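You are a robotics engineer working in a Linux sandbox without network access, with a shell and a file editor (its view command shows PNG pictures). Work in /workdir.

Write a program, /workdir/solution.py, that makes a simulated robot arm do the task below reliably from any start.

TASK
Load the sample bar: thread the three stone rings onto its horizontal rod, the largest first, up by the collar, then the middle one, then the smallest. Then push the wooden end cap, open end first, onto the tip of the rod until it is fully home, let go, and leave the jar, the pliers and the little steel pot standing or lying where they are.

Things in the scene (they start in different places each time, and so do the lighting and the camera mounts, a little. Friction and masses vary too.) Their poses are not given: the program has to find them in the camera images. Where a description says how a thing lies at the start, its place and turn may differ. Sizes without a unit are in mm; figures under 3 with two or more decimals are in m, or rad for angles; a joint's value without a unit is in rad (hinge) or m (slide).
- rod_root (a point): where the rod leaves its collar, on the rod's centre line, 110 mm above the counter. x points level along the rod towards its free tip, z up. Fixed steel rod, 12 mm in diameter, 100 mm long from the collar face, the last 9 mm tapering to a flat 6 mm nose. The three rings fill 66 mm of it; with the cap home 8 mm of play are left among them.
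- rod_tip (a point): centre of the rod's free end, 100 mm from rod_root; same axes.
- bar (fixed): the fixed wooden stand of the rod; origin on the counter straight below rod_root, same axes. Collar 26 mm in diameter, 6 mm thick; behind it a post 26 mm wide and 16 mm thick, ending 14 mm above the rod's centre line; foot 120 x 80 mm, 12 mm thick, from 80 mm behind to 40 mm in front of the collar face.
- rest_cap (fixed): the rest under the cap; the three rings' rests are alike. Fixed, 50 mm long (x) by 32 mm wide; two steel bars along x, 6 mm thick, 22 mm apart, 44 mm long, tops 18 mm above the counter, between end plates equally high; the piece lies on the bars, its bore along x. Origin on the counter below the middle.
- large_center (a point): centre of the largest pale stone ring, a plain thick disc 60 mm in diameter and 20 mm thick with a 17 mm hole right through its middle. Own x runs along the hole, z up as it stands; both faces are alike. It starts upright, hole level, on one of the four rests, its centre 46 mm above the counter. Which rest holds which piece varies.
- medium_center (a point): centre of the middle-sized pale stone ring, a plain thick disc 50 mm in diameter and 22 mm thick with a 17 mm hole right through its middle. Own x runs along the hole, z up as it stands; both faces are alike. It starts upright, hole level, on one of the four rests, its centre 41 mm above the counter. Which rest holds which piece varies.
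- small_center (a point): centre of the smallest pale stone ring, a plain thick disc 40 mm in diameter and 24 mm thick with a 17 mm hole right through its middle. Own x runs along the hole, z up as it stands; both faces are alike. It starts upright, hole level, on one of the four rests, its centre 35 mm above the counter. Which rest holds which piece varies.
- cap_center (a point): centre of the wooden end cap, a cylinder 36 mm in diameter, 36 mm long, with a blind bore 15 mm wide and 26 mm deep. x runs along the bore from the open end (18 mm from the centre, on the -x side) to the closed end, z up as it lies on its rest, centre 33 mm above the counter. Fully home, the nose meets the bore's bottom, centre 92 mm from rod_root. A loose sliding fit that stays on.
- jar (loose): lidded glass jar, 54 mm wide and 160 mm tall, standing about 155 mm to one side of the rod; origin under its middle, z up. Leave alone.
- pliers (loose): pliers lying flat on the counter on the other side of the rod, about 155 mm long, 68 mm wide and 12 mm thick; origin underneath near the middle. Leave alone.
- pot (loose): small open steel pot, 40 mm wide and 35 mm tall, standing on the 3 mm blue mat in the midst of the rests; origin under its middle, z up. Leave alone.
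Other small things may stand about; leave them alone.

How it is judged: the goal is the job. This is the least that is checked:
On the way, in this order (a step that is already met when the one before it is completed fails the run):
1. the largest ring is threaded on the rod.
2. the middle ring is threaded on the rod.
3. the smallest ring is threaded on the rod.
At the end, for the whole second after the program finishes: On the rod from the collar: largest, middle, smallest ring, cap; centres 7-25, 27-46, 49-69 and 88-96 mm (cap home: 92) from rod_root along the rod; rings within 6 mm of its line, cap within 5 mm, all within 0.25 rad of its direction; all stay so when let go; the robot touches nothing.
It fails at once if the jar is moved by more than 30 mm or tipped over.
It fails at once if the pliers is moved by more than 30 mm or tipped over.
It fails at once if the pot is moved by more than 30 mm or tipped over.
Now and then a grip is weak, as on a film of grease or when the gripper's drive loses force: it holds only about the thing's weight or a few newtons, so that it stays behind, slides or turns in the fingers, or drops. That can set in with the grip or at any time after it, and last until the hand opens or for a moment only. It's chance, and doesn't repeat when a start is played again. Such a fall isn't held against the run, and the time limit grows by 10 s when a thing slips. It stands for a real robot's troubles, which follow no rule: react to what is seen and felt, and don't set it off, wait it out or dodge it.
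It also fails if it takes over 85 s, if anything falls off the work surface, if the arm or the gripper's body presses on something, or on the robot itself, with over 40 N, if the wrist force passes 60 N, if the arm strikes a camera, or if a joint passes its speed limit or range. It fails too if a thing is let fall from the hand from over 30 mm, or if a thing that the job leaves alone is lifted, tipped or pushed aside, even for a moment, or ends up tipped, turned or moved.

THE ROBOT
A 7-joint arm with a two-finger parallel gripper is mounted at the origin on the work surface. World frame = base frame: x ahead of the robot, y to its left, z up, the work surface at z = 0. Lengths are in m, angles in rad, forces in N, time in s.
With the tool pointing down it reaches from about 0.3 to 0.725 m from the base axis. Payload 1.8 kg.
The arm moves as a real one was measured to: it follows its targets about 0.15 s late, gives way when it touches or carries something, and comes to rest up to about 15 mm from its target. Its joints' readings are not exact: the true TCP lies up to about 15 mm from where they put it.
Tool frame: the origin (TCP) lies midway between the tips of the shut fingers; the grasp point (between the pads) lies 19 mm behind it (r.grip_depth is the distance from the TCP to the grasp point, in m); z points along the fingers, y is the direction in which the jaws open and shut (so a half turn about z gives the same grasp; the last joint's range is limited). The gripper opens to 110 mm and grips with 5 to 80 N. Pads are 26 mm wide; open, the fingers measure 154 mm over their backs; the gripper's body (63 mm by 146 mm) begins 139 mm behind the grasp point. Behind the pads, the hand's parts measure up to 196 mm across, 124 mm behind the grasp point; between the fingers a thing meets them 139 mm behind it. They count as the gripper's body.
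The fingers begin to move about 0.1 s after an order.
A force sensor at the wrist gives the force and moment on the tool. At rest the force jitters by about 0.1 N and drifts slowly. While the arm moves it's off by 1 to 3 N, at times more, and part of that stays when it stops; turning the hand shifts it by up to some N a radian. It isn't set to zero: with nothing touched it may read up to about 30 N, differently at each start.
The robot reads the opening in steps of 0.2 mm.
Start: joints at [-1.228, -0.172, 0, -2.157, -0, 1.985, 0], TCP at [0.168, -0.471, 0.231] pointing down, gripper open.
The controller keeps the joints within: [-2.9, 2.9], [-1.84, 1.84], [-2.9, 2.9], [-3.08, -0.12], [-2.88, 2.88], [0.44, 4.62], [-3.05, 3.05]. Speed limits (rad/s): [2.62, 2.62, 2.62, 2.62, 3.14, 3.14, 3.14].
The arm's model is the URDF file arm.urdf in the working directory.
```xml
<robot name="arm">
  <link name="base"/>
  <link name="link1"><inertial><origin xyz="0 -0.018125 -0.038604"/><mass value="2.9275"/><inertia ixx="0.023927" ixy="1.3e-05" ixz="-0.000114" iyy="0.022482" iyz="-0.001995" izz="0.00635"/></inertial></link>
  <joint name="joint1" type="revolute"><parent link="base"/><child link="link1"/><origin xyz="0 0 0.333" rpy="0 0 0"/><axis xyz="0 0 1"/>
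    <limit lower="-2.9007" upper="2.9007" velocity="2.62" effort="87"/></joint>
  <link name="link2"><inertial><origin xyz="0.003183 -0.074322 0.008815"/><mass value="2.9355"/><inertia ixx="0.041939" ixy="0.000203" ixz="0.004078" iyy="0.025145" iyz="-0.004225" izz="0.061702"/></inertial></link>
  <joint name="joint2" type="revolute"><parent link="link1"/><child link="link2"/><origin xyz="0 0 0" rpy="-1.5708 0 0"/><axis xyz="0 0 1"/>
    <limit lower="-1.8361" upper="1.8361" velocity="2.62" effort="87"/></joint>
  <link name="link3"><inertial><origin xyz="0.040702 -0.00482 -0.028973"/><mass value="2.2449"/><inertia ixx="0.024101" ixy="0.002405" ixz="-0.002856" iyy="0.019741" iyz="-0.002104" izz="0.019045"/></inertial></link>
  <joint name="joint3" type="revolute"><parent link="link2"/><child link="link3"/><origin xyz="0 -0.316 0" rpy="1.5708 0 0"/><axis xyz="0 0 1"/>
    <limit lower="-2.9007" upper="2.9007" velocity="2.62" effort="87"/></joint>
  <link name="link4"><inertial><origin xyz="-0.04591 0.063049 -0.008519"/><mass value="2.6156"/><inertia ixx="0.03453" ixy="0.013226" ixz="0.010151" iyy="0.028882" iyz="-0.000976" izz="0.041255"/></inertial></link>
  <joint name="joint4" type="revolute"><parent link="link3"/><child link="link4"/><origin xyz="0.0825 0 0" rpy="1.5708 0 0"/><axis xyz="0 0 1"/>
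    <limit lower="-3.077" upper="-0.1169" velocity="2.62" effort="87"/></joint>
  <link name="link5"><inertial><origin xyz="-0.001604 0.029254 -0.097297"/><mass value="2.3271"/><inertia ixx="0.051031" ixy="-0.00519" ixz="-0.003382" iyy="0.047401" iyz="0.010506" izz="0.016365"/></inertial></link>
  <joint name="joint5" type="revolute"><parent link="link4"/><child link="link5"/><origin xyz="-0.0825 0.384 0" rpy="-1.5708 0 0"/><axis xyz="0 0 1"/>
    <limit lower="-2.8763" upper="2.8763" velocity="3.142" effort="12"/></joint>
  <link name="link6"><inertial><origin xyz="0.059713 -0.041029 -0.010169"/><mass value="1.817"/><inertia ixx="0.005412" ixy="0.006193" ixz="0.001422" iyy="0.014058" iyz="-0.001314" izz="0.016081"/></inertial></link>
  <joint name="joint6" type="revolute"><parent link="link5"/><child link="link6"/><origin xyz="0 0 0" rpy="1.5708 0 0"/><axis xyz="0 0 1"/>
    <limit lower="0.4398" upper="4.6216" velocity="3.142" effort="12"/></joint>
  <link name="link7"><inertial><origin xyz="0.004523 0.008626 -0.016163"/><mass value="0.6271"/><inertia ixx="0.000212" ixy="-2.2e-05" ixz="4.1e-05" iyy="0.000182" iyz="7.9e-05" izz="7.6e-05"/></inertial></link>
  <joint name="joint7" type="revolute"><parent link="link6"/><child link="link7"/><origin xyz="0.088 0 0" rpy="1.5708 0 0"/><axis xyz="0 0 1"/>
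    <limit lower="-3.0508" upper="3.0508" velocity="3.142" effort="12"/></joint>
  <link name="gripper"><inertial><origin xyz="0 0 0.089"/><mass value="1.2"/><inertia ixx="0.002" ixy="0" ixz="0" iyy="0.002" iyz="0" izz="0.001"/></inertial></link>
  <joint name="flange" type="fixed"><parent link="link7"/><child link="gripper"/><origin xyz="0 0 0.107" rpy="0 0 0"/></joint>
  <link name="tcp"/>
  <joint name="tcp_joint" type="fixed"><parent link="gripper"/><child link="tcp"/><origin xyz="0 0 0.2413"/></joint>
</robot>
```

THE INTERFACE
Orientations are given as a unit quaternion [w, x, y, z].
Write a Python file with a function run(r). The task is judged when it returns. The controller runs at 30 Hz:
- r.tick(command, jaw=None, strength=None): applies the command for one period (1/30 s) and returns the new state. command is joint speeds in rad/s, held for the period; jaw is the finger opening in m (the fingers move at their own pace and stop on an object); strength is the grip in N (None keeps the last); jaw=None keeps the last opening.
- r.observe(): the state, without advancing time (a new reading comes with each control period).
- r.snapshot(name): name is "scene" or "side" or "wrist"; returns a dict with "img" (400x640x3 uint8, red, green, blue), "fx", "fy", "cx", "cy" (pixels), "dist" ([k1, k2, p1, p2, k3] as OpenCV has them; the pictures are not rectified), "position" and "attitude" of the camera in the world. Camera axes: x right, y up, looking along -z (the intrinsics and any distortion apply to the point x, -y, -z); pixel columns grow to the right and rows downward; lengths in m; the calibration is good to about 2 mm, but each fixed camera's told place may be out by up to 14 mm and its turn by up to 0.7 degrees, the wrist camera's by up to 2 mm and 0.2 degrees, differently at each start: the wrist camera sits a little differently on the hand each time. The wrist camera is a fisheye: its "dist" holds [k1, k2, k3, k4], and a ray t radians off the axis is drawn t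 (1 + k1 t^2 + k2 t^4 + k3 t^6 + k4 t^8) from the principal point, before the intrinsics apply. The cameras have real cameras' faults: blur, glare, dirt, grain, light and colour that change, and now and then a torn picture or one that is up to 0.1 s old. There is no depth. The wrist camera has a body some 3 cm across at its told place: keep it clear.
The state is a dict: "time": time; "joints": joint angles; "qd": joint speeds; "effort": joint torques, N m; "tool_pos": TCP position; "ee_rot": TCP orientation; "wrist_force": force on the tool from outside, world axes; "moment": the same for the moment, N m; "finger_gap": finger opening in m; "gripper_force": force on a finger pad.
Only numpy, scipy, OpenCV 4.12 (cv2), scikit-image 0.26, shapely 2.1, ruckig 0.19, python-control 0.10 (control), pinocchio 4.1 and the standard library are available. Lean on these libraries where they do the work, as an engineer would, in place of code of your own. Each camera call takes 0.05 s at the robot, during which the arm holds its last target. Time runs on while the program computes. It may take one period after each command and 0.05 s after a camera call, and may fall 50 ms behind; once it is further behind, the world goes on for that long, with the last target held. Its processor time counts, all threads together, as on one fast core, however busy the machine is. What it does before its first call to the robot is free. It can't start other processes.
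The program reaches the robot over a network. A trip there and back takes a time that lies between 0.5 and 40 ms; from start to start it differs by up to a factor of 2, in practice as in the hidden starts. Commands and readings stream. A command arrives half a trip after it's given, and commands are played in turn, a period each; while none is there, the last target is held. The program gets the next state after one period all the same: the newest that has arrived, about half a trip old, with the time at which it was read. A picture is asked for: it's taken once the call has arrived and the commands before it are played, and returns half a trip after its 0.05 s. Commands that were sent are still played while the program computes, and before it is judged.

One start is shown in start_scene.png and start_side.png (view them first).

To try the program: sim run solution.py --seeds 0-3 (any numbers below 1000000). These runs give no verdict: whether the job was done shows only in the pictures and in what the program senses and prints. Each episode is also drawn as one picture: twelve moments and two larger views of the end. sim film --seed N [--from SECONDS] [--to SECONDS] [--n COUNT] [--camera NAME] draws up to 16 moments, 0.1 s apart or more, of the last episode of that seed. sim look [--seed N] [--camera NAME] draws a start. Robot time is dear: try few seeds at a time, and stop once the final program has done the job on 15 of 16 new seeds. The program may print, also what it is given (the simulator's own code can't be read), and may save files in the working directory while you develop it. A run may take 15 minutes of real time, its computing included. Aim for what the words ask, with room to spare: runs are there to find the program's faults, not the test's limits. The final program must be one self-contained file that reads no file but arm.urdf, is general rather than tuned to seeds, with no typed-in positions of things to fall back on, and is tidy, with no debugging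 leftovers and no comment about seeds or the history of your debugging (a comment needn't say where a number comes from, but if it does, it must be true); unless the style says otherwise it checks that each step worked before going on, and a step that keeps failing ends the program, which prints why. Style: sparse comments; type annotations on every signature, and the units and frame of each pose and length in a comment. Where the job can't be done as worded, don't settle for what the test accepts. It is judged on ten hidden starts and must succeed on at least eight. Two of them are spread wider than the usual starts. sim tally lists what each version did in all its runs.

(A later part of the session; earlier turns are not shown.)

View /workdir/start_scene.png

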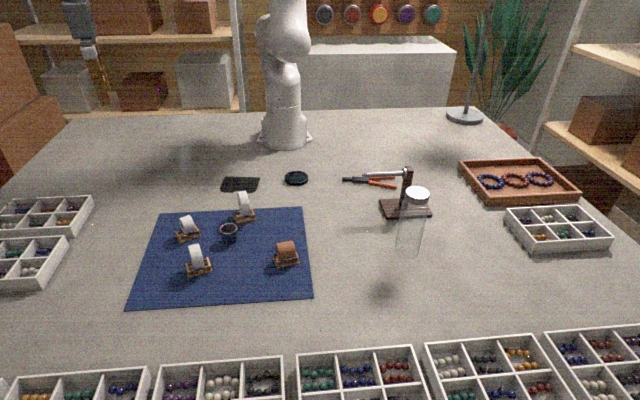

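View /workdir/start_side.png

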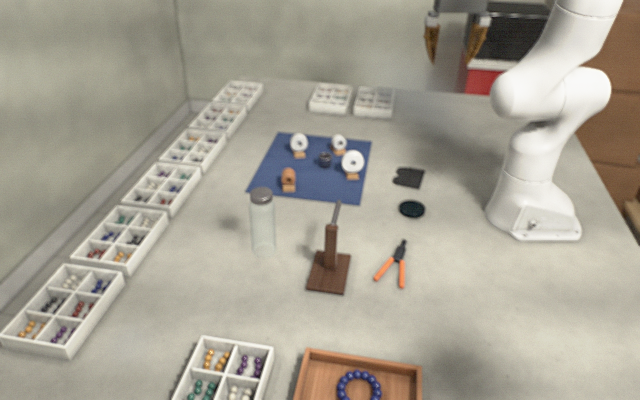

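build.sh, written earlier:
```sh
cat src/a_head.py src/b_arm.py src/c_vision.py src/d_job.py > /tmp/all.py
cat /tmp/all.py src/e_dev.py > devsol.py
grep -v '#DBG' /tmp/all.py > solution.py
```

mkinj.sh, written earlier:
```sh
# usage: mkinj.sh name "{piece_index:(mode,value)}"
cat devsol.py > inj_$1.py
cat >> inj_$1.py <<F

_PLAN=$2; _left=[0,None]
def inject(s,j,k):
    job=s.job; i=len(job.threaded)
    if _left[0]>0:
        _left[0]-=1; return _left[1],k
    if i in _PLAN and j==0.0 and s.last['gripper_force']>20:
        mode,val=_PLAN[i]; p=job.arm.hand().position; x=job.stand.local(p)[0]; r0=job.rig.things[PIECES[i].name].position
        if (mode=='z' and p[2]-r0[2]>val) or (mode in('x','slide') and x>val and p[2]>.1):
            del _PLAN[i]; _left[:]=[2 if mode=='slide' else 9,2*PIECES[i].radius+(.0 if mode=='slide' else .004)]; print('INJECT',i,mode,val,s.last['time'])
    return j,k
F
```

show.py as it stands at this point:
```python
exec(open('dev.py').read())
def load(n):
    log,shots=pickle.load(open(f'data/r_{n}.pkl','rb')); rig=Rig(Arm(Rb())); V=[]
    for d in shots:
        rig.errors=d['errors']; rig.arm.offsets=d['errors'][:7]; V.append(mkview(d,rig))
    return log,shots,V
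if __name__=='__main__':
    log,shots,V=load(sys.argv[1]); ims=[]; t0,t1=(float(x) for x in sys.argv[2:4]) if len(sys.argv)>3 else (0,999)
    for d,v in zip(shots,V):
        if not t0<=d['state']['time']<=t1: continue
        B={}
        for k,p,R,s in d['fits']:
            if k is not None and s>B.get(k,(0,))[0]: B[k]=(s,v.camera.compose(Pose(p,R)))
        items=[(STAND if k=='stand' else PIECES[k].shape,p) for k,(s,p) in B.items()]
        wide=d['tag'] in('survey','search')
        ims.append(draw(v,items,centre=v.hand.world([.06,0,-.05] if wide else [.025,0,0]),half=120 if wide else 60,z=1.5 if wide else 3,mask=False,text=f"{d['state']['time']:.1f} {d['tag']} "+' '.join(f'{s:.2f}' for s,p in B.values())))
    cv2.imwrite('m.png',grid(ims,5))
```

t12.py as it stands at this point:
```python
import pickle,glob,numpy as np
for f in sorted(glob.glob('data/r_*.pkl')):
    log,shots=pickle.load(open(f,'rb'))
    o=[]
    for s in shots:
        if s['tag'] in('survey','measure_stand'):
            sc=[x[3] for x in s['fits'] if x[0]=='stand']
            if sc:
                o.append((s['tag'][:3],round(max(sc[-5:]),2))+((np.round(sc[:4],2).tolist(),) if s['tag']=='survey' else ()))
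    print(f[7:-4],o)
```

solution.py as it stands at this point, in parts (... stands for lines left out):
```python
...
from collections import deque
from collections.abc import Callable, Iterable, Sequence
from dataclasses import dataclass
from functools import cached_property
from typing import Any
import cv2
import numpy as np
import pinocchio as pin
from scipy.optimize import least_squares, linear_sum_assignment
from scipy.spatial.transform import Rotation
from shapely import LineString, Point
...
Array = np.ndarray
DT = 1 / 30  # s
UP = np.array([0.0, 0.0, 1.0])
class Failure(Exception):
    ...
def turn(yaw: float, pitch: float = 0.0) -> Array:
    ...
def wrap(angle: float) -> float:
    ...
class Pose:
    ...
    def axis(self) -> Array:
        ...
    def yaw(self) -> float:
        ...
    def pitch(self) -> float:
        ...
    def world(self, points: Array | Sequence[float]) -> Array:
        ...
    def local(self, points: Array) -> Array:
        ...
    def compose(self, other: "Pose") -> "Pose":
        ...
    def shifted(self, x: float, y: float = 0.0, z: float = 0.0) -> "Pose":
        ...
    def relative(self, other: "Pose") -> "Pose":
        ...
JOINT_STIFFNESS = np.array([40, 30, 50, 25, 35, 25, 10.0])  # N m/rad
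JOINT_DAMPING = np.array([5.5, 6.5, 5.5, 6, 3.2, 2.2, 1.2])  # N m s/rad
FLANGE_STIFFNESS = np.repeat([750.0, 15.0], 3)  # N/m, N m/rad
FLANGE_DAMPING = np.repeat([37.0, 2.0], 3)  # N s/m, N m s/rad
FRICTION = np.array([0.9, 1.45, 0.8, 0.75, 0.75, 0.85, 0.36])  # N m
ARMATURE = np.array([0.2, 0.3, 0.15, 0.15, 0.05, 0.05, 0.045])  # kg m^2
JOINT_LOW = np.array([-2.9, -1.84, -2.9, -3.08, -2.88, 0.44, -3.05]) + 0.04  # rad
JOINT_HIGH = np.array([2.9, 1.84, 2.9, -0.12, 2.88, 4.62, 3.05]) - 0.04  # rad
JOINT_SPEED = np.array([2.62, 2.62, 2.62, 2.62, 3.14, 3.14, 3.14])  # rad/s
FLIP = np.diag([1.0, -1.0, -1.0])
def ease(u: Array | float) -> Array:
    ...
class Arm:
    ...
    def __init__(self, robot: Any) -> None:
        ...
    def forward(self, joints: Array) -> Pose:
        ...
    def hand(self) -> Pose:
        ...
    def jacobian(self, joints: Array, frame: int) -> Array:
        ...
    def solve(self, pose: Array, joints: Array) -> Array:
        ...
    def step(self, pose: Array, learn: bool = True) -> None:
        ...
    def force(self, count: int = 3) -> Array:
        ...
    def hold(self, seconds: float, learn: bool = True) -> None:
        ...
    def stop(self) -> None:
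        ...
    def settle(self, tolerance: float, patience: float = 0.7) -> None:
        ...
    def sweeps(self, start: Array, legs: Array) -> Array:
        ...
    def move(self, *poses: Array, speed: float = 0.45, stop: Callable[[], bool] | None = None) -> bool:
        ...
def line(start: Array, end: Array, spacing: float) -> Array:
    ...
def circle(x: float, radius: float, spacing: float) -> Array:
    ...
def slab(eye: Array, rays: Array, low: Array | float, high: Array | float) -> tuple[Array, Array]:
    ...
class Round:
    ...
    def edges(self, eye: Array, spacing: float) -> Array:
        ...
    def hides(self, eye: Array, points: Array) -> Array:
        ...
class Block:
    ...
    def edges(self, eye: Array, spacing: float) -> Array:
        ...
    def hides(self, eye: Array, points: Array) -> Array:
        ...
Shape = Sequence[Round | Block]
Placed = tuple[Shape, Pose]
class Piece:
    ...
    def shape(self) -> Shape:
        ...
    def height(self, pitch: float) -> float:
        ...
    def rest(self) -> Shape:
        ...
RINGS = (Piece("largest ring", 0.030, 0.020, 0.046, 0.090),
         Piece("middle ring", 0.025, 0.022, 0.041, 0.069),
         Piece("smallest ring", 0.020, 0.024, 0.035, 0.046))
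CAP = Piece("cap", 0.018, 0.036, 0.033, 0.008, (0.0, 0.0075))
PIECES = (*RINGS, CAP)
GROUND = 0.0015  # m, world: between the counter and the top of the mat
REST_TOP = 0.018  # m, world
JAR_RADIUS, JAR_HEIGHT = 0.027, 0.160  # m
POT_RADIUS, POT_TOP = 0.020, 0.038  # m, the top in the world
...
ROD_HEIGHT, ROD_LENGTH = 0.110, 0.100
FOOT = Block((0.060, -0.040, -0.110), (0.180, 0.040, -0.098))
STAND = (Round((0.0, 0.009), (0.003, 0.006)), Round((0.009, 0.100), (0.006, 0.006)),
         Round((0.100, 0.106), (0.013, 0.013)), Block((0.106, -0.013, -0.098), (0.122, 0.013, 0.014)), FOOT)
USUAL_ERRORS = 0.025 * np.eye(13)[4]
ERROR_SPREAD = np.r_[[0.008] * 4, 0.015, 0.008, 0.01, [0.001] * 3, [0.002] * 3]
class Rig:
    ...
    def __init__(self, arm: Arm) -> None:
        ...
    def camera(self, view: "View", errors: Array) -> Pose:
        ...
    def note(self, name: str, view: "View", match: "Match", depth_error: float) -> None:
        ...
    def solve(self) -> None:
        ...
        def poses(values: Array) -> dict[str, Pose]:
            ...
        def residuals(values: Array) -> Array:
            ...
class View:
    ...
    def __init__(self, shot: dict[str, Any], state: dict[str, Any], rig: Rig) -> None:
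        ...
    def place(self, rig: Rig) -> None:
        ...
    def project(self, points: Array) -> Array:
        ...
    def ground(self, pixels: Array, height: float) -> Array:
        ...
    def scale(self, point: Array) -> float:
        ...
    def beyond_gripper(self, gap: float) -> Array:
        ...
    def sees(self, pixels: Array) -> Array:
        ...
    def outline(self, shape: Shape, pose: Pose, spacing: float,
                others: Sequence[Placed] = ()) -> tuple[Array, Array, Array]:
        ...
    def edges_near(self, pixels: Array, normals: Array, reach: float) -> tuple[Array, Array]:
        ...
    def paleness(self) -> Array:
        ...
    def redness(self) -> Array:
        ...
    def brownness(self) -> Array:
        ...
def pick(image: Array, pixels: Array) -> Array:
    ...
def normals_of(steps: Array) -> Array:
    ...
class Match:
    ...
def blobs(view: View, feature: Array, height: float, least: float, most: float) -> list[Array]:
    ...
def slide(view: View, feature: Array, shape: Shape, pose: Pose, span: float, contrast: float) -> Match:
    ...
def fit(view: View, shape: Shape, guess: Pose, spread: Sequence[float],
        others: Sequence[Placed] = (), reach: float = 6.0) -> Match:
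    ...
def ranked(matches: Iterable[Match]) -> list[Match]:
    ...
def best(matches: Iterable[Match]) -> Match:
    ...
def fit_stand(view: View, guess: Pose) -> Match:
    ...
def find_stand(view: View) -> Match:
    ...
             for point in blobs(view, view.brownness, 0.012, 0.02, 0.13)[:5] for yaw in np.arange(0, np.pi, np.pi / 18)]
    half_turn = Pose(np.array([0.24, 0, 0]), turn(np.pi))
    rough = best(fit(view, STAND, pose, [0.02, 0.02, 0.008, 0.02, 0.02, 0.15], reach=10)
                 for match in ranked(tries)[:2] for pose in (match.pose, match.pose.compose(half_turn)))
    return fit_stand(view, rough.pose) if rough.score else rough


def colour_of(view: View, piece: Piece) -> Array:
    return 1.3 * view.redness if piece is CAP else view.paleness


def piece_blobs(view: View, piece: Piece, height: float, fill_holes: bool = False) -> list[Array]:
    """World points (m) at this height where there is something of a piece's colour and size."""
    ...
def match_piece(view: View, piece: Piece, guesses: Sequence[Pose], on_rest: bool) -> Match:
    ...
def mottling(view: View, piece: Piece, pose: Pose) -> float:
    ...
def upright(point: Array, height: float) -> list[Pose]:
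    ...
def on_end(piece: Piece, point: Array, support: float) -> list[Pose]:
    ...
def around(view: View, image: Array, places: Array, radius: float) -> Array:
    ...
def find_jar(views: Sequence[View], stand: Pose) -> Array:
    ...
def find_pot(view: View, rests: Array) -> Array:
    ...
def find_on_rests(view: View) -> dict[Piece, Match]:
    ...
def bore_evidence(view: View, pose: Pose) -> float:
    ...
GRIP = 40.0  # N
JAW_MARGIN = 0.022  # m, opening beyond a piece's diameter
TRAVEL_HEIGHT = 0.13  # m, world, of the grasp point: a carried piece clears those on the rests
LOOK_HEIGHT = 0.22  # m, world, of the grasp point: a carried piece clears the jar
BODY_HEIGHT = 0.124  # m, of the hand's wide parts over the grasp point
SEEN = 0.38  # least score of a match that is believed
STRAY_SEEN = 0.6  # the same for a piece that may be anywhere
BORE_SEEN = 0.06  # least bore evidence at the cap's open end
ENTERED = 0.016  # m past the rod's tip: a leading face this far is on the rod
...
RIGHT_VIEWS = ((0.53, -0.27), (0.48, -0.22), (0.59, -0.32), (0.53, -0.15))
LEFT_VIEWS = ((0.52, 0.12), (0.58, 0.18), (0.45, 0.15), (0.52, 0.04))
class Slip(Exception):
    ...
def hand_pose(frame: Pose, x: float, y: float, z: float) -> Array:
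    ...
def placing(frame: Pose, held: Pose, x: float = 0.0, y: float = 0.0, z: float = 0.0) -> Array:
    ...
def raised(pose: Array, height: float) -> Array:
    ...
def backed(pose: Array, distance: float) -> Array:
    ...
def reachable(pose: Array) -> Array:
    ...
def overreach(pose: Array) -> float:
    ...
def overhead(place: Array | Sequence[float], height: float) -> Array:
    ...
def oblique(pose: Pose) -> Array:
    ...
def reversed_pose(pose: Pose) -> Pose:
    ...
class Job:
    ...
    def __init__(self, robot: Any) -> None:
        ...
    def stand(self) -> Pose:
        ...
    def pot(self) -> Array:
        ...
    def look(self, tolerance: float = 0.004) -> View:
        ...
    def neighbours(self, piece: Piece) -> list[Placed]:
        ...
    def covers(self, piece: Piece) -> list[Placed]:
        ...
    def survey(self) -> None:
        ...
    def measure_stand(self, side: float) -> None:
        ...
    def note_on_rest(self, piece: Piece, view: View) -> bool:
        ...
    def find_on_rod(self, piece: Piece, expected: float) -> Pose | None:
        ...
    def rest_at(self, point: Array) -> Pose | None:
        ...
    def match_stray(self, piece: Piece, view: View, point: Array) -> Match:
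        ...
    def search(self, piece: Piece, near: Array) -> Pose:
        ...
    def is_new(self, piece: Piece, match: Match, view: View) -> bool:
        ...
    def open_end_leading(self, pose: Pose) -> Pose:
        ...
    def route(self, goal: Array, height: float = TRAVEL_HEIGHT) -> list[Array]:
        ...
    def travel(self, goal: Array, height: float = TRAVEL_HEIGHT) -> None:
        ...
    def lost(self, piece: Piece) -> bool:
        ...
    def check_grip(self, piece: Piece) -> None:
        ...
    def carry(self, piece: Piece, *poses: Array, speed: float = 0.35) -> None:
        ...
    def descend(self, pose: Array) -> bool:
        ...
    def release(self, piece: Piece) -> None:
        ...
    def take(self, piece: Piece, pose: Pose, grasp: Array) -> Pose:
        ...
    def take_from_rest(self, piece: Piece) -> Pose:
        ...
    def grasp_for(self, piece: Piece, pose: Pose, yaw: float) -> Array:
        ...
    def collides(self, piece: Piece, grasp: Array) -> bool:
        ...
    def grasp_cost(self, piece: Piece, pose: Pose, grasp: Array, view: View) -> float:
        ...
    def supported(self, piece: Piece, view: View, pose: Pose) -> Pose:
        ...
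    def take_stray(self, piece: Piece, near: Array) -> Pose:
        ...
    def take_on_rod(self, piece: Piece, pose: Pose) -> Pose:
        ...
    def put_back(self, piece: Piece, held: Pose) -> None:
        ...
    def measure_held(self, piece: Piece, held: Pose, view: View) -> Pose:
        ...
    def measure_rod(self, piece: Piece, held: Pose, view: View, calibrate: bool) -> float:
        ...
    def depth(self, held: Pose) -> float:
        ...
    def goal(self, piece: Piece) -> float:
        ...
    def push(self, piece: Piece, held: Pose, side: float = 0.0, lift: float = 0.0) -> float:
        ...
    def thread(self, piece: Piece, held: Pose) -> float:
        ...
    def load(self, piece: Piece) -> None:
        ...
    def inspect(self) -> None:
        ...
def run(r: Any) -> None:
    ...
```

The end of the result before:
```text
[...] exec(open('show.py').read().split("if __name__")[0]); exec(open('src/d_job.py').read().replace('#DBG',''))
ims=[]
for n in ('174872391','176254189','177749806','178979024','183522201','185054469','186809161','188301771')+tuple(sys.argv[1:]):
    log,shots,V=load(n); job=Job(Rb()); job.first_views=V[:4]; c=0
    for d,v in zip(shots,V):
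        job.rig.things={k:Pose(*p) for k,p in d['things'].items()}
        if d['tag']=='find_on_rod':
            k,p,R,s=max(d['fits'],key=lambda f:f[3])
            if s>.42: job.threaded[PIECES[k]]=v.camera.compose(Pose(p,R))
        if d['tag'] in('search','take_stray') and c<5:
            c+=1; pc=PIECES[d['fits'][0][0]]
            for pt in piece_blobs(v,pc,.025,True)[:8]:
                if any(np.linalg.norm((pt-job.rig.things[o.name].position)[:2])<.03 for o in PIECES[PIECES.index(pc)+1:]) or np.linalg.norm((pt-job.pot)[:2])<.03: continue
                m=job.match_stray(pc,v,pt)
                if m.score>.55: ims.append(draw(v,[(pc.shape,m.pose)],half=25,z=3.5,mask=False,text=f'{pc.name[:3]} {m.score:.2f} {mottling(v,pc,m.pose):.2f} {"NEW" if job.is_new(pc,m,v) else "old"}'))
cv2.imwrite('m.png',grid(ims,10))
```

```bash
cd /workdir && cat show.py | head -30; cat > t13.py <<'E'
import glob
exec(open('show.py').read().split("if __name__")[0])
half_turn = Pose(np.array([0.24, 0, 0]), turn(np.pi))
sp=[0.02, 0.02, 0.008, 0.02, 0.02, 0.15]
for f in sorted(glob.glob('data/r_*.pkl'))[4:]:
    log,shots,V=load(f[7:-4])
    for d,v in zip(shots,V):
        if d['tag']=='survey' and any(x[0]=='stand' for x in d['fits']):
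            m=find_stand(v); fl=fit_stand(v,fit(v,STAND,m.pose.compose(half_turn),sp,reach=10).pose)
            o=[]
            for x in (m,fl):
                o.append((round(x.score,2), round(x.pose.yaw,2), round(fit(v,STAND[:4],x.pose,[.002,.002,.002,.005,.005,.01],reach=3).score,2), round(fit(v,STAND[:3],x.pose,[.002,.002,.002,.005,.005,.01],[(STAND[3:4],x.pose)],reach=3).score,2), round(x.pose.position[2],3)))
            print(f[7:-4],m.pose.position.round(3),o)
E
python3 t13.py
```

```text
exec(open('dev.py').read())
def load(n):
    log,shots=pickle.load(open(f'data/r_{n}.pkl','rb')); rig=Rig(Arm(Rb())); V=[]
    for d in shots:
        rig.errors=d['errors']; rig.arm.offsets=d['errors'][:7]; V.append(mkview(d,rig))
    return log,shots,V
if __name__=='__main__':
    log,shots,V=load(sys.argv[1]); ims=[]; t0,t1=(float(x) for x in sys.argv[2:4]) if len(sys.argv)>3 else (0,999)
    for d,v in zip(shots,V):
        if not t0<=d['state']['time']<=t1: continue
        B={}
        for k,p,R,s in d['fits']:
            if k is not None and s>B.get(k,(0,))[0]: B[k]=(s,v.camera.compose(Pose(p,R)))
        items=[(STAND if k=='stand' else PIECES[k].shape,p) for k,(s,p) in B.items()]
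        wide=d['tag'] in('survey','search')
        ims.append(draw(v,items,centre=v.hand.world([.06,0,-.05] if wide else [.025,0,0]),half=120 if wide else 60,z=1.5 if wide else 3,mask=False,text=f"{d['state']['time']:.1f} {d['tag']} "+' '.join(f'{s:.2f}' for s,p in B.values())))
    cv2.imwrite('m.png',grid(ims,5))
172336926 [0.526 0.249 0.102] [(0.56, 1.35, 0.54, 0.51, np.float64(0.102)), (0.47, -1.78, 0.39, 0.14, np.float64(0.109))]
172337831 [0.409 0.138 0.112] [(0.64, 1.28, 0.65, 0.75, np.float64(0.112)), (0.37, -1.85, 0.09, 0.08, np.float64(0.103))]
172337900 [0.559 0.201 0.109] [(0.49, 1.26, 0.46, 0.48, np.float64(0.109)), (0.37, -1.88, 0.19, 0.09, np.float64(0.114))]
172340104 [0.523 0.288 0.108] [(0.57, 1.16, 0.6, 0.58, np.float64(0.108)), (0.41, -1.98, 0.41, 0.0, np.float64(0.112))]
173366149 [0.506 0.275 0.11 ] [(0.59, 1.86, 0.52, 0.57, np.float64(0.11)), (0.49, -1.28, 0.27, 0.0, np.float64(0.11))]
173407744 [0.553 0.199 0.113] [(0.61, 1.17, 0.5, 0.6, np.float64(0.113)), (0.43, -1.97, 0.19, 0.09, np.float64(0.119))]
174872391 [0.526 0.156 0.111] [(0.63, 1.58, 0.49, 0.49, np.float64(0.111)), (0.45, -1.56, 0.17, 0.09, np.float64(0.11))]
176254189 [0.432 0.113 0.112] [(0.74, 1.21, 0.66, 0.77, np.float64(0.112)), (0.43, -1.93, 0.12, 0.06, np.float64(0.112))]
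177749806 [0.493 0.201 0.113] [(0.51, 1.69, 0.43, 0.47, np.float64(0.113)), (0.44, -1.46, 0.26, 0.1, np.float64(0.117))]
178979024 [0.433 0.284 0.108] [(0.53, 1.22, 0.53, 0.63, np.float64(0.108)), (0.43, -1.93, 0.24, 0.19, np.float64(0.112))]
183522201 [0.526 0.13  0.11 ] [(0.57, 1.63, 0.52, 0.59, np.float64(0.11)), (0.4, -1.51, 0.18, 0.1, np.float64(0.11))]
185054469 [0.592 0.126 0.114] [(0.55, 1.53, 0.5, 0.52, np.float64(0.114)), (0.35, -1.6, 0.12, 0.02, np.float64(0.112))]
186809161 [0.47  0.184 0.098] [(0.56, 1.41, 0.47, 0.39, np.float64(0.098)), (0.43, -1.73, 0.22, 0.08, np.float64(0.096))]
188301771 [0.493 0.16  0.11 ] [(0.57, 1.35, 0.53, 0.59, np.float64(0.11)), (0.45, -1.8, 0.22, 0.05, np.float64(0.116))]
194449778 [0.431 0.309 0.094] [(0.53, 1.2, 0.54, 0.53, np.float64(0.094)), (0.5, -1.93, 0.26, 0.0, np.float64(0.106))]
195803608 [0.632 0.251 0.113] [(0.51, 1.83, 0.46, 0.5, np.float64(0.113)), (0.41, -1.31, 0.16, 0.01, np.float64(0.108))]
198180502 [0.624 0.249 0.114] [(0.46, 1.84, 0.35, 0.38, np.float64(0.114)), (0.39, -1.31, 0.11, 0.01, np.float64(0.11))]
202330536 [0.587 0.266 0.094] [(0.5, 1.87, 0.49, 0.48, np.float64(0.094)), (0.47, -1.29, 0.29, 0.01, np.float64(0.12))]
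207130237 [0.624 0.249 0.114] [(0.46, 1.83, 0.34, 0.38, np.float64(0.114)), (0.39, -1.31, 0.11, 0.01, np.float64(0.109))]
207132289 [0.57  0.249 0.112] [(0.46, 1.72, 0.42, 0.45, np.float64(0.112)), (0.45, -1.39, 0.26, 0.16, np.float64(0.112))]
```

```bash
cd /workdir && python3 - <<'E'
p='src/c_vision.py'; s=open(p).read()
old=s[s.index("    half_turn = Pose(np.array([0.24"):s.index("def colour_of")]
new='''    half_turn = Pose(np.array([0.24, 0, 0]), turn(np.pi))
    fits = [fit(view, STAND, pose, [0.02, 0.02, 0.008, 0.02, 0.02, 0.15], reach=10)
            for match in ranked(tries)[:2] for pose in (match.pose, match.pose.compose(half_turn))]
    # The foot looks the same both ways round, so the rod and collar count again on their own.
    spread = [0.004, 0.002, 0.002, 0.005, 0.005, 0.01]
    rough = best(Match(match.pose, match.score + fit(view, STAND[:3], match.pose, spread, reach=3).score)
                 for match in fits)
    return fit_stand(view, rough.pose) if rough.score else rough


'''
s=s.replace(old,new); open(p,'w').write(s)
E
sh build.sh; awk 'length>120' solution.py; cat dev.py | head -5
cat > t13.py <<'E'
import glob
exec(open('show.py').read().split("if __name__")[0])
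_b=best
def best(ms):
    ms=list(ms); L.append([round(m.score,2) for m in ms]); return _b(ms)
for f in sorted(glob.glob('data/r_*.pkl'))[4:]:
    log,shots,V=load(f[7:-4])
    for d,v in zip(shots,V):
        if d['tag']=='survey' and any(x[0]=='stand' for x in d['fits']):
            L=[]; m=find_stand(v); print(f[7:-4],m.pose.position.round(3),round(m.pose.yaw,2),round(m.score,2),L[0], (m.pose.position-shots[-1]['things']['stand'][0]).round(3))
E
python3 t13.py
```

```text
import pickle,glob,time,sys
exec(''.join(open(f'src/{n}.py').read() for n in ('a_head','b_arm','c_vision')))
np.set_printoptions(precision=4,suppress=True,linewidth=160)
class Rb:
    grip_depth=.0189
172336926 [0.526 0.249 0.102] 1.35 0.56 [0.86, 0.7, 0.65, 0.66] [ 0.008  0.001 -0.008]
172337831 [0.409 0.138 0.112] 1.28 0.64 [1.39, 0.41, 1.39, 0.4] [0.002 0.    0.002]
172337900 [0.559 0.201 0.109] 1.26 0.49 [0.97, 0.43, 0.97, 0.43] [ 0.001  0.004 -0.001]
172340104 [0.523 0.287 0.109] 1.16 0.57 [1.16, 0.54, 1.16, 0.54] [ 0.006  0.001 -0.001]
173366149 [0.506 0.275 0.11 ] 1.86 0.59 [1.16, 0.66, 1.16, 0.66] [0.006 0.003 0.   ]
173407744 [0.553 0.199 0.113] 1.17 0.6 [1.23, 0.51, 1.22, 0.51] [0.003 0.001 0.003]
174872391 [0.526 0.156 0.111] 1.58 0.63 [1.14, 0.53, 1.14, 0.53] [ 0.005 -0.001  0.001]
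176254189 [0.432 0.113 0.112] 1.21 0.74 [1.49, 0.49, 1.5, 0.49] [0.005 0.002 0.002]
177749806 [0.493 0.201 0.113] 1.69 0.51 [1.0, 0.55, 0.91, 0.58] [-0.001 -0.003  0.003]
178979024 [0.433 0.284 0.108] 1.22 0.53 [1.15, 0.5, 0.35, 0.35] [ 0.005  0.002 -0.002]
183522201 [0.526 0.13  0.11 ] 1.63 0.57 [1.17, 0.52, 1.17, 0.52] [ 0.004 -0.001  0.   ]
185054469 [0.592 0.126 0.114] 1.53 0.55 [1.08, 0.36, 0.25, 0.2] [0.005 0.    0.004]
186809161 [0.47  0.184 0.098] 1.41 0.56 [0.99, 0.53, 0.32, 0.23] [ 0.003  0.005 -0.012]
188301771 [0.493 0.16  0.11 ] 1.35 0.57 [1.01, 0.45, 1.07, 0.44] [ 0.002  0.003 -0.   ]
194449778 [0.431 0.309 0.094] 1.2 0.53 [1.05, 0.5, 1.01, 0.5] [ 0.008  0.004 -0.016]
195803608 [0.632 0.251 0.113] 1.83 0.51 [1.01, 0.5, 0.84, 0.51] [ 0.009 -0.001  0.003]
198180502 [0.624 0.249 0.114] 1.84 0.46 [0.85, 0.49, 0.85, 0.5] [-0.001 -0.005  0.004]
202330536 [0.587 0.266 0.094] 1.87 0.5 [0.97, 0.59, 0.97, 0.59] [ 0.012  0.005 -0.016]
207130237 [0.624 0.249 0.114] 1.83 0.46 [0.84, 0.49, 0.84, 0.49] [-0.004 -0.001  0.004]
207132289 [0.57  0.249 0.112] 1.72 0.46 [0.91, 0.64, 0.52, 0.46] [0.005 0.004 0.002]
```

```bash
cd /workdir && sh mkinj.sh a "{1:('x',-0.07)}" && sim run inj_a.py --seeds 43 2>&1 | cut -c1-220 | tail -70
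```

```text
seed 43: ran (67.69 s, 1.58 s of it while the program computed)
  peaks (forces smoothed over 0.04 s; joint_speed as a share of its limit): {'wrist_N': 11.11, 'joint_speed': 0.68}
  printed:
    log 209235281
    found [('cap', 0.76, array([ 0.605, -0.083,  0.034]), 1.55), ('largest ring', 0.81, array([ 0.524, -0.196,  0.049]), 1.7), ('middle ring', 0.87, array([ 0.623, -0.209,  0.041]), 2.27), ('smallest ring', 0.74, array([
     rest 0.72 [ 0.3 -0.2  0.6]
     rest 0.77 [-0.1  0.2  1. ]
     rest 0.75 [-0. -0.  0.]
     rest 0.71 [-0.  -0.1 -0. ]
    stand 0.58 [0.494 0.152 0.099] 1.85
     cal 0.71 [-3.6 -2.   2.9]
     cal 0.59 [-4.7  0.4  1. ]
    jar [ 0.071 -0.152  0.05 ]
     rest 0.85 [-0.3  1.4  0. ]
     grip 0.0572 45.0
     held 0.63 [ 0.  -0.   0.3] [-0.6 -1.3 -1.4] 0.0 0.012
     rod 0.56 [-1.   0.1 -0. ] [ 10.  -1.   3.  24. -10.  -4.]
     push 89.0 [90.1  0.1  0. ] peak [1.9 0.4 0.7] at [89.  -0.2  0.1]
     held 0.78 [ 0.  -1.4  0.3] [-0.1 -1.8 -0.3] 0.0 0.015
     on rod 0.78 [89.2  0.6 -2.5] 0.02 t 19.25
     rest 0.85 [ 1.6  1.2 -1.5]
     grip 0.0473 39.4
    INJECT 1 x -0.07 25.6167
    the middle ring is not in the hand
      t 26.3833
     search [(0.59, array([ 0.381, -0.143,  0.025]), 0.29), (0.51, array([0.47 , 0.273, 0.026]), -0.09), (0.44, array([0.467, 0.182, 0.028]), 0.05), (0.38, array([ 0.697, -0.062,  0.025]), -0.38), (0.35, array([ 0.574, -
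     search [(0.78, array([0.508, 0.185, 0.009]), 1.4), (0.43, array([0.382, 0.002, 0.025]), 0.32), (0.39, array([0.437, 0.272, 0.026]), -0.04), (0.31, array([0.539, 0.045, 0.027]), 0.09), (0.3, array([ 0.704, -0.094,  0
     stray 0.89 [0.5074 0.183  0.0105] -2.0 1.54
     support [0.5073 0.1828 0.0084] 1.54 0.013249218740887917
     grasp [0.5075 0.1833 0.0132] [ 0.515  0.177  0.027 -0.68   0.613] 0.98 t 30.975
     grip 0.0458 40.0
     held 0.82 [ -0.6  -0.  -16.6] [  0.4  -0.4 -21.7] 0.95 0.955
    the middle ring has shifted in the fingers
     rod 0.58 [ 0.1  0.1 -0. ] [  9.   3.   0.  25. -10.  -9.]
     push 67.3 [65.3  0.1  0. ] peak [0.6 0.7 0.5] at [67.3  0.1 -0.1]
     held 0.79 [  0.6  -0.4 -21.3] [ -0.1  -0.6 -22.2] 0.95 0.964
     on rod 0.75 [66.3  0.4 -2.6] -0.01 t 44.0667
     rest 0.65 [-1.1 -1.6  0.9]
     grip 0.037 39.2
      wide 0.53 0.54
     held 0.53 [ 0.4 -0.   0.8] [-0.4  1.2 -2.5] -0.001 0.036
     rod 0.55 [-0.5  0.1 -0. ] [ 9.  2.  2. 26. -9. -9.]
     push 43.8 [42.6  0.1  0. ] peak [0.6 0.5 0.8] at [43.8  0.1 -0.2]
     held 0.65 [0.7 0.9 0.6] [ 1.5 -0.5  1.1] -0.001 0.001
     on rod 0.64 [44.3 -0.8 -2.5] -0.01 t 54.4417
     bore 0.15
     rest 0.66 [-0.1 -0.9 -1.4]
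     grip 0.0324 40.0
     held 0.67 [-0.1 -0.   0.4] [-1.3  0.4 -2.5] 0.001 0.018
     rod 0.56 [-0.9  0.1 -0. ] [ 9.  2.  2. 26. -9. -8.]
     push 7.7 [14.3  0.1  0. ] peak [5.7 0.5 0.4] at [ 7.7  0.3 -0.2]
     held 0.68 [-0.3  0.1  0.3] [-0.9  0.4 -1.7] 0.001 0.002
     on rod 0.74 [ 5.9 -0.1 -1.5] -0.06 t 65.6667
     on rod 0.88 [89.  -0.3 -2.5] 0.01 t 65.8833
    largest ring: centre 11.0 mm from the collar
     on rod 0.89 [68.5 -0.1 -2.5] 0.0 t 66.0333
    middle ring: centre 31.5 mm from the collar
     on rod 0.79 [43.7 -0.8 -2.5] -0.01 t 66.1917
    smallest ring: centre 56.3 mm from the collar
     on rod 0.75 [ 5.9  0.  -1.5] -0.06 t 66.3417
    cap: centre 94.1 mm from the collar
    Done: the three rings and the cap are on the rod.
seed 43 drawn, picture: /workdir/pics/film_54_43.png
1 run
```

```bash
cd /workdir && md5sum solution.py && sim run solution.py --seeds 200-207 2>&1 | cut -c1-170
```

```text
fc679e754c4a9e277a6a21d7a2412c85  solution.py
seed 200: ran (59.2 s, 1.74 s of it while the program computed)
  peaks (forces smoothed over 0.04 s; joint_speed as a share of its limit): {'wrist_N': 8.73, 'joint_speed': 0.55}
  printed:
    largest ring: centre 10.7 mm from the collar
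    middle ring: centre 31.5 mm from the collar
    smallest ring: centre 56.5 mm from the collar
    cap: centre 94.0 mm from the collar
    Done: the three rings and the cap are on the rod.
seed 201: ran (54.6 s, 1.4 s of it while the program computed)
  peaks (forces smoothed over 0.04 s; joint_speed as a share of its limit): {'wrist_N': 8.91, 'joint_speed': 0.59}
  printed:
    largest ring: centre 10.8 mm from the collar
    middle ring: centre 31.4 mm from the collar
    smallest ring: centre 55.6 mm from the collar
    cap: centre 93.4 mm from the collar
    Done: the three rings and the cap are on the rod.
seed 202: ran (54.05 s, 1.39 s of it while the program computed)
  peaks (forces smoothed over 0.04 s; joint_speed as a share of its limit): {'wrist_N': 9.04, 'joint_speed': 0.53}
  printed:
    the grip on the smallest ring is slack
    the cap has shifted in the fingers
    largest ring: centre 10.6 mm from the collar
    middle ring: centre 31.4 mm from the collar
    smallest ring: centre 54.4 mm from the collar
    cap: centre 93.6 mm from the collar
    Done: the three rings and the cap are on the rod.
seed 203: ran (54.15 s, 0.97 s of it while the program computed)
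  peaks (forces smoothed over 0.04 s; joint_speed as a share of its limit): {'wrist_N': 9.68, 'joint_speed': 0.62}
  printed:
    largest ring: centre 9.7 mm from the collar
    middle ring: centre 31.3 mm from the collar
    smallest ring: centre 55.7 mm from the collar
    cap: centre 93.7 mm from the collar
    Done: the three rings and the cap are on the rod.
seed 204: ran (59.5 s, 1.23 s of it while the program computed)
  peaks (forces smoothed over 0.04 s; joint_speed as a share of its limit): {'wrist_N': 7.7, 'joint_speed': 0.43}
  printed:
    largest ring: centre 10.4 mm from the collar
    middle ring: centre 31.3 mm from the collar
    smallest ring: centre 55.7 mm from the collar
    cap: centre 93.6 mm from the collar
    Done: the three rings and the cap are on the rod.
seed 205: ran (55.79 s, 1.22 s of it while the program computed)
  peaks (forces smoothed over 0.04 s; joint_speed as a share of its limit): {'wrist_N': 9.01, 'joint_speed': 0.64}
  printed:
    largest ring: centre 10.8 mm from the collar
    middle ring: centre 31.7 mm from the collar
    smallest ring: centre 56.3 mm from the collar
    cap: centre 94.1 mm from the collar
    Done: the three rings and the cap are on the rod.
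seed 206: ran (53.58 s, 1.17 s of it while the program computed)
  peaks (forces smoothed over 0.04 s; joint_speed as a share of its limit): {'wrist_N': 9.53, 'joint_speed': 0.7}
  printed:
    largest ring: centre 10.8 mm from the collar
    middle ring: centre 32.1 mm from the collar
    smallest ring: centre 56.8 mm from the collar
    cap: centre 94.0 mm from the collar
    Done: the three rings and the cap are on the rod.
seed 207: ran (60.42 s, 1.14 s of it while the program computed)
  peaks (forces smoothed over 0.04 s; joint_speed as a share of its limit): {'wrist_N': 9.93, 'joint_speed': 0.49}
  printed:
    largest ring: centre 10.7 mm from the collar
    middle ring: centre 31.9 mm from the collar
    smallest ring: centre 57.9 mm from the collar
    cap: centre 93.7 mm from the collar
    Done: the three rings and the cap are on the rod.
seed 200 drawn, picture: /workdir/pics/film_62_200.png
seed 201 drawn, picture: /workdir/pics/film_62_201.png
seed 202 drawn, picture: /workdir/pics/film_62_202.png
seed 203 drawn, picture: /workdir/pics/film_62_203.png
seed 204 drawn, picture: /workdir/pics/film_62_204.png
seed 205 drawn, picture: /workdir/pics/film_62_205.png
seed 206 drawn, picture: /workdir/pics/film_62_206.png
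seed 207 drawn, picture: /workdir/pics/film_62_207.png
8 run
```

```bash
cd /workdir && sim run solution.py --seeds 208-215 2>&1 | cut -c1-170; sim tally solution.py | tail -40
```

```text
seed 208: ran (56.99 s, 1.23 s of it while the program computed)
  peaks (forces smoothed over 0.04 s; joint_speed as a share of its limit): {'wrist_N': 8.8, 'joint_speed': 0.49}
  printed:
    the grip on the cap is slack
    largest ring: centre 10.6 mm from the collar
    middle ring: centre 31.6 mm from the collar
    smallest ring: centre 55.6 mm from the collar
    cap: centre 93.9 mm from the collar
    Done: the three rings and the cap are on the rod.
seed 209: ran (56.79 s, 1.6 s of it while the program computed)
  peaks (forces smoothed over 0.04 s; joint_speed as a share of its limit): {'wrist_N': 9.24, 'joint_speed': 0.57}
  printed:
    largest ring: centre 10.4 mm from the collar
    middle ring: centre 31.3 mm from the collar
    smallest ring: centre 55.7 mm from the collar
    cap: centre 93.9 mm from the collar
    Done: the three rings and the cap are on the rod.
seed 210: ran (55.77 s, 1.19 s of it while the program computed)
  peaks (forces smoothed over 0.04 s; joint_speed as a share of its limit): {'wrist_N': 8.95, 'joint_speed': 0.55}
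  printed:
    the cap has shifted in the fingers
    largest ring: centre 10.6 mm from the collar
    middle ring: centre 31.8 mm from the collar
    smallest ring: centre 55.5 mm from the collar
    cap: centre 93.9 mm from the collar
    Done: the three rings and the cap are on the rod.
seed 211: ran (53.95 s, 1.22 s of it while the program computed)
  peaks (forces smoothed over 0.04 s; joint_speed as a share of its limit): {'wrist_N': 8.6, 'joint_speed': 0.59}
  printed:
    largest ring: centre 10.2 mm from the collar
    middle ring: centre 31.2 mm from the collar
    smallest ring: centre 56.1 mm from the collar
    cap: centre 93.8 mm from the collar
    Done: the three rings and the cap are on the rod.
seed 212: ran (58.51 s, 1.32 s of it while the program computed)
  peaks (forces smoothed over 0.04 s; joint_speed as a share of its limit): {'wrist_N': 8.81, 'joint_speed': 0.68}
  printed:
    largest ring: centre 10.0 mm from the collar
    middle ring: centre 30.9 mm from the collar
    smallest ring: centre 55.3 mm from the collar
    cap: centre 93.9 mm from the collar
    Done: the three rings and the cap are on the rod.
seed 213: ran (57.44 s, 1.18 s of it while the program computed)
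  peaks (forces smoothed over 0.04 s; joint_speed as a share of its limit): {'wrist_N': 8.87, 'joint_speed': 0.6}
  printed:
    largest ring: centre 10.4 mm from the collar
    middle ring: centre 31.6 mm from the collar
    smallest ring: centre 56.8 mm from the collar
    cap: centre 93.7 mm from the collar
    Done: the three rings and the cap are on the rod.
seed 214: ran (55.18 s, 1.88 s of it while the program computed)
  peaks (forces smoothed over 0.04 s; joint_speed as a share of its limit): {'wrist_N': 9.3, 'joint_speed': 0.56}
  printed:
    largest ring: centre 10.9 mm from the collar
    middle ring: centre 31.7 mm from the collar
    smallest ring: centre 56.8 mm from the collar
    cap: centre 93.7 mm from the collar
    Done: the three rings and the cap are on the rod.
seed 215: ran (56.43 s, 1.49 s of it while the program computed)
  peaks (forces smoothed over 0.04 s; joint_speed as a share of its limit): {'wrist_N': 8.18, 'joint_speed': 0.6}
  printed:
    the grip on the cap is slack
    largest ring: centre 9.8 mm from the collar
    middle ring: centre 30.8 mm from the collar
    smallest ring: centre 54.8 mm from the collar
    cap: centre 93.1 mm from the collar
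    Done: the three rings and the cap are on the rod.
seed 208 drawn, picture: /workdir/pics/film_70_208.png
seed 209 drawn, picture: /workdir/pics/film_70_209.png
seed 210 drawn, picture: /workdir/pics/film_70_210.png
seed 211 drawn, picture: /workdir/pics/film_70_211.png
seed 212 drawn, picture: /workdir/pics/film_70_212.png
seed 213 drawn, picture: /workdir/pics/film_70_213.png
seed 214 drawn, picture: /workdir/pics/film_70_214.png
seed 215 drawn, picture: /workdir/pics/film_70_215.png
8 run
versions 1-10: 27 runs
version 11, inj_a.py: 1 runs, on seeds 30; peak wrist force 8 N, highest fall 75 mm, largest shift of a thing to be left alone 0 mm
version 12, inj_b.py: 1 runs, on seeds 31; peak wrist force 9 N, highest fall 71 mm, largest shift of a thing to be left alone 0 mm
version 13, inj_c.py: 1 runs, on seeds 32; peak wrist force 53 N, highest fall 55 mm, largest shift of a thing to be left alone 0 mm
version 14, inj_d.py: 1 runs, on seeds 33; peak wrist force 7 N, highest fall 83 mm, largest shift of a thing to be left alone 0 mm
version 15, inj_a.py: 1 runs, on seeds 40; peak wrist force 8 N, highest fall 0 mm, largest shift of a thing to be left alone 0 mm
version 16, inj_b.py: 1 runs, on seeds 41; peak wrist force 15 N, highest fall 24 mm, largest shift of a thing to be left alone 321 mm
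version 17, inj_a.py: 1 runs, on seeds 41; peak wrist force 9 N, highest fall 1 mm, largest shift of a thing to be left alone 0 mm
version 18, solution.py: 16 runs, on seeds 100-115; peak wrist force 10 N, highest fall 1 mm, largest shift of a thing to be left alone 0 mm
version 19, inj_h.py: 1 runs, on seeds 103; peak wrist force 8 N, highest fall 0 mm, largest shift of a thing to be left alone 0 mm
version 20, devsol.py: 2 runs, on seeds 41-42; peak wrist force 9 N, highest fall 1 mm, largest shift of a thing to be left alone 0 mm
version 21, inj_a.py: 1 runs, on seeds 43; peak wrist force 11 N, highest fall 68 mm, largest shift of a thing to be left alone 0 mm
version 22, solution.py as it stands: 16 runs, on seeds 200-215; peak wrist force 10 N, highest fall 1 mm, largest shift of a thing to be left alone 0 mm
```

```bash
cd /workdir && python3 - <<'E'
import cv2,numpy as np,ast
ims=[]
for s in range(200,216):
    im=cv2.imread(f'pics/film_{62 if s<208 else 70}_{s}.png')
    a=cv2.resize(im[810:950,220:360],None,fx=1.6,fy=1.6,interpolation=cv2.INTER_CUBIC); b=cv2.resize(im[675:,600:],(299,224))
    t=np.hstack([a,b]); cv2.putText(t,str(s),(4,16),0,.55,(0,255,255),2); ims.append(t)
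cv2.imwrite('m.png',np.vstack([np.hstack(ims[i:i+4]) for i in range(0,16,4)]))
src=open('solution.py').read()
for n in ast.walk(ast.parse(src)):
    if isinstance(n,ast.FunctionDef):
        if n.returns is None or any(a.annotation is None and a.arg!='self' for a in n.args.args+n.args.kwonlyargs): print('unannotated',n.name)
print(len(src.splitlines()))
E
grep -n -i -E "seed|DBG|pickle|open\(" solution.py; md5sum solution.py
```

View /workdir/m.png

```text
1262
fc679e754c4a9e277a6a21d7a2412c85  solution.py
```

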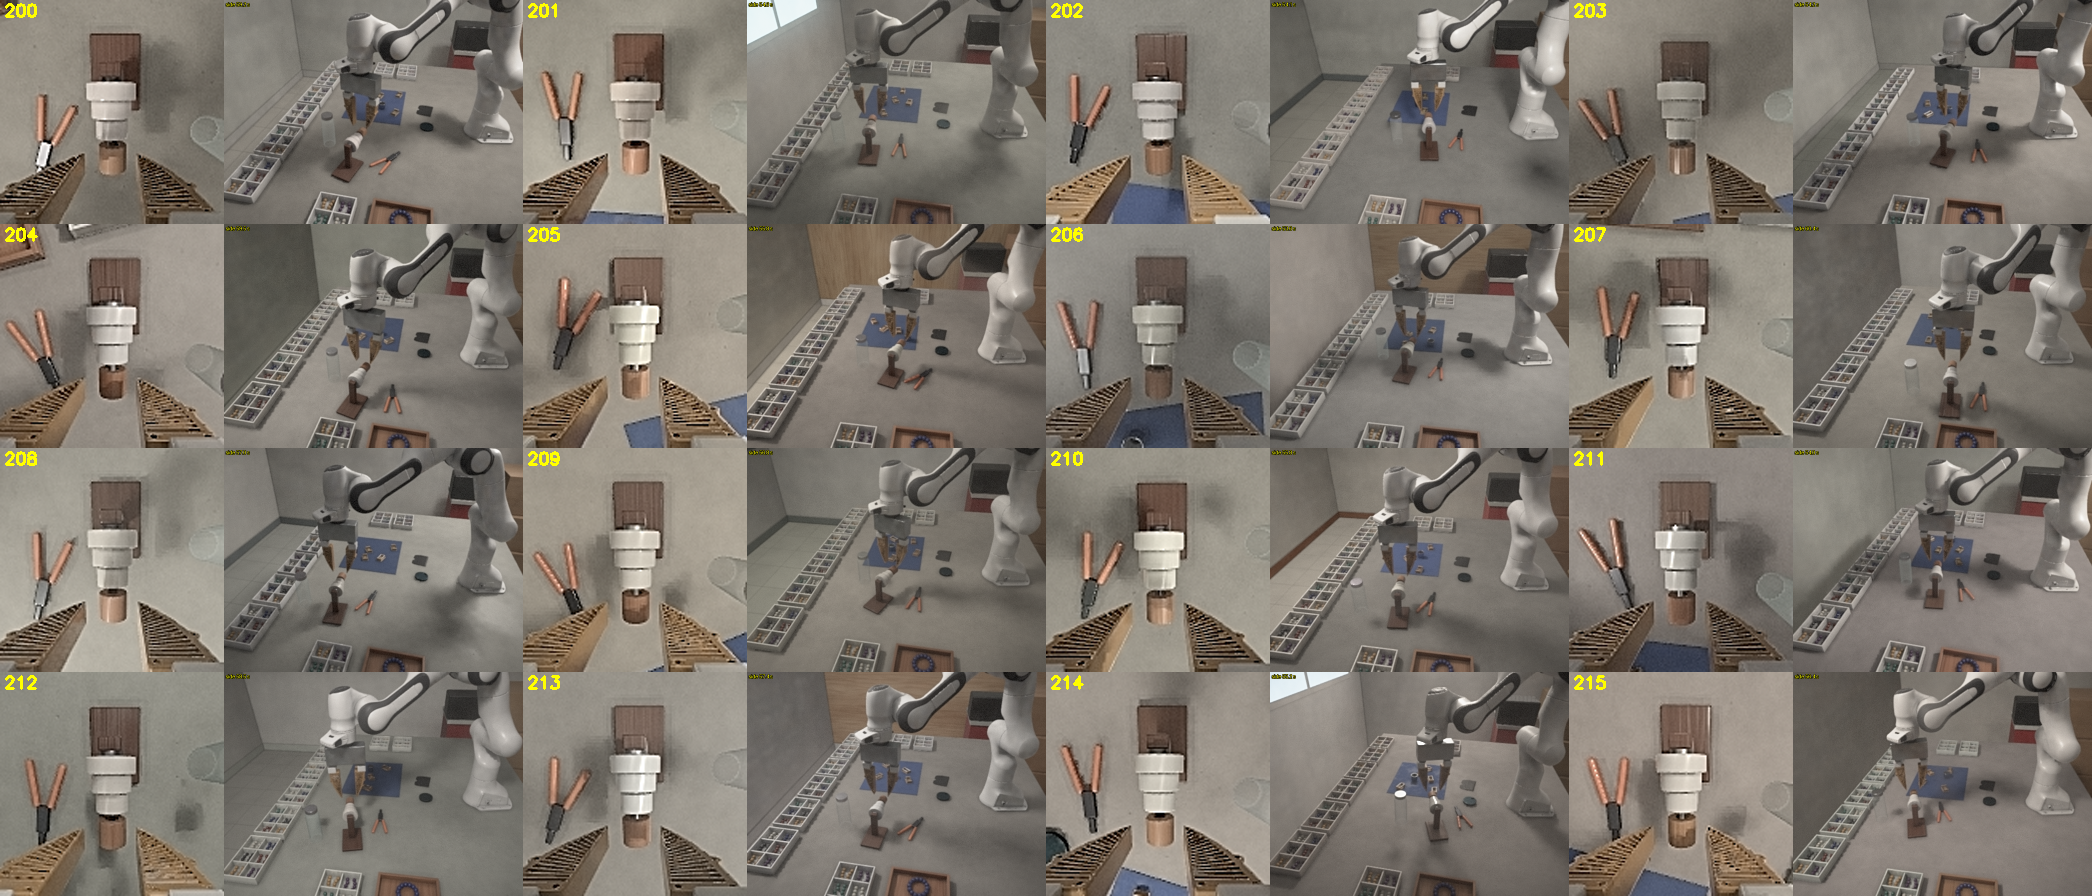

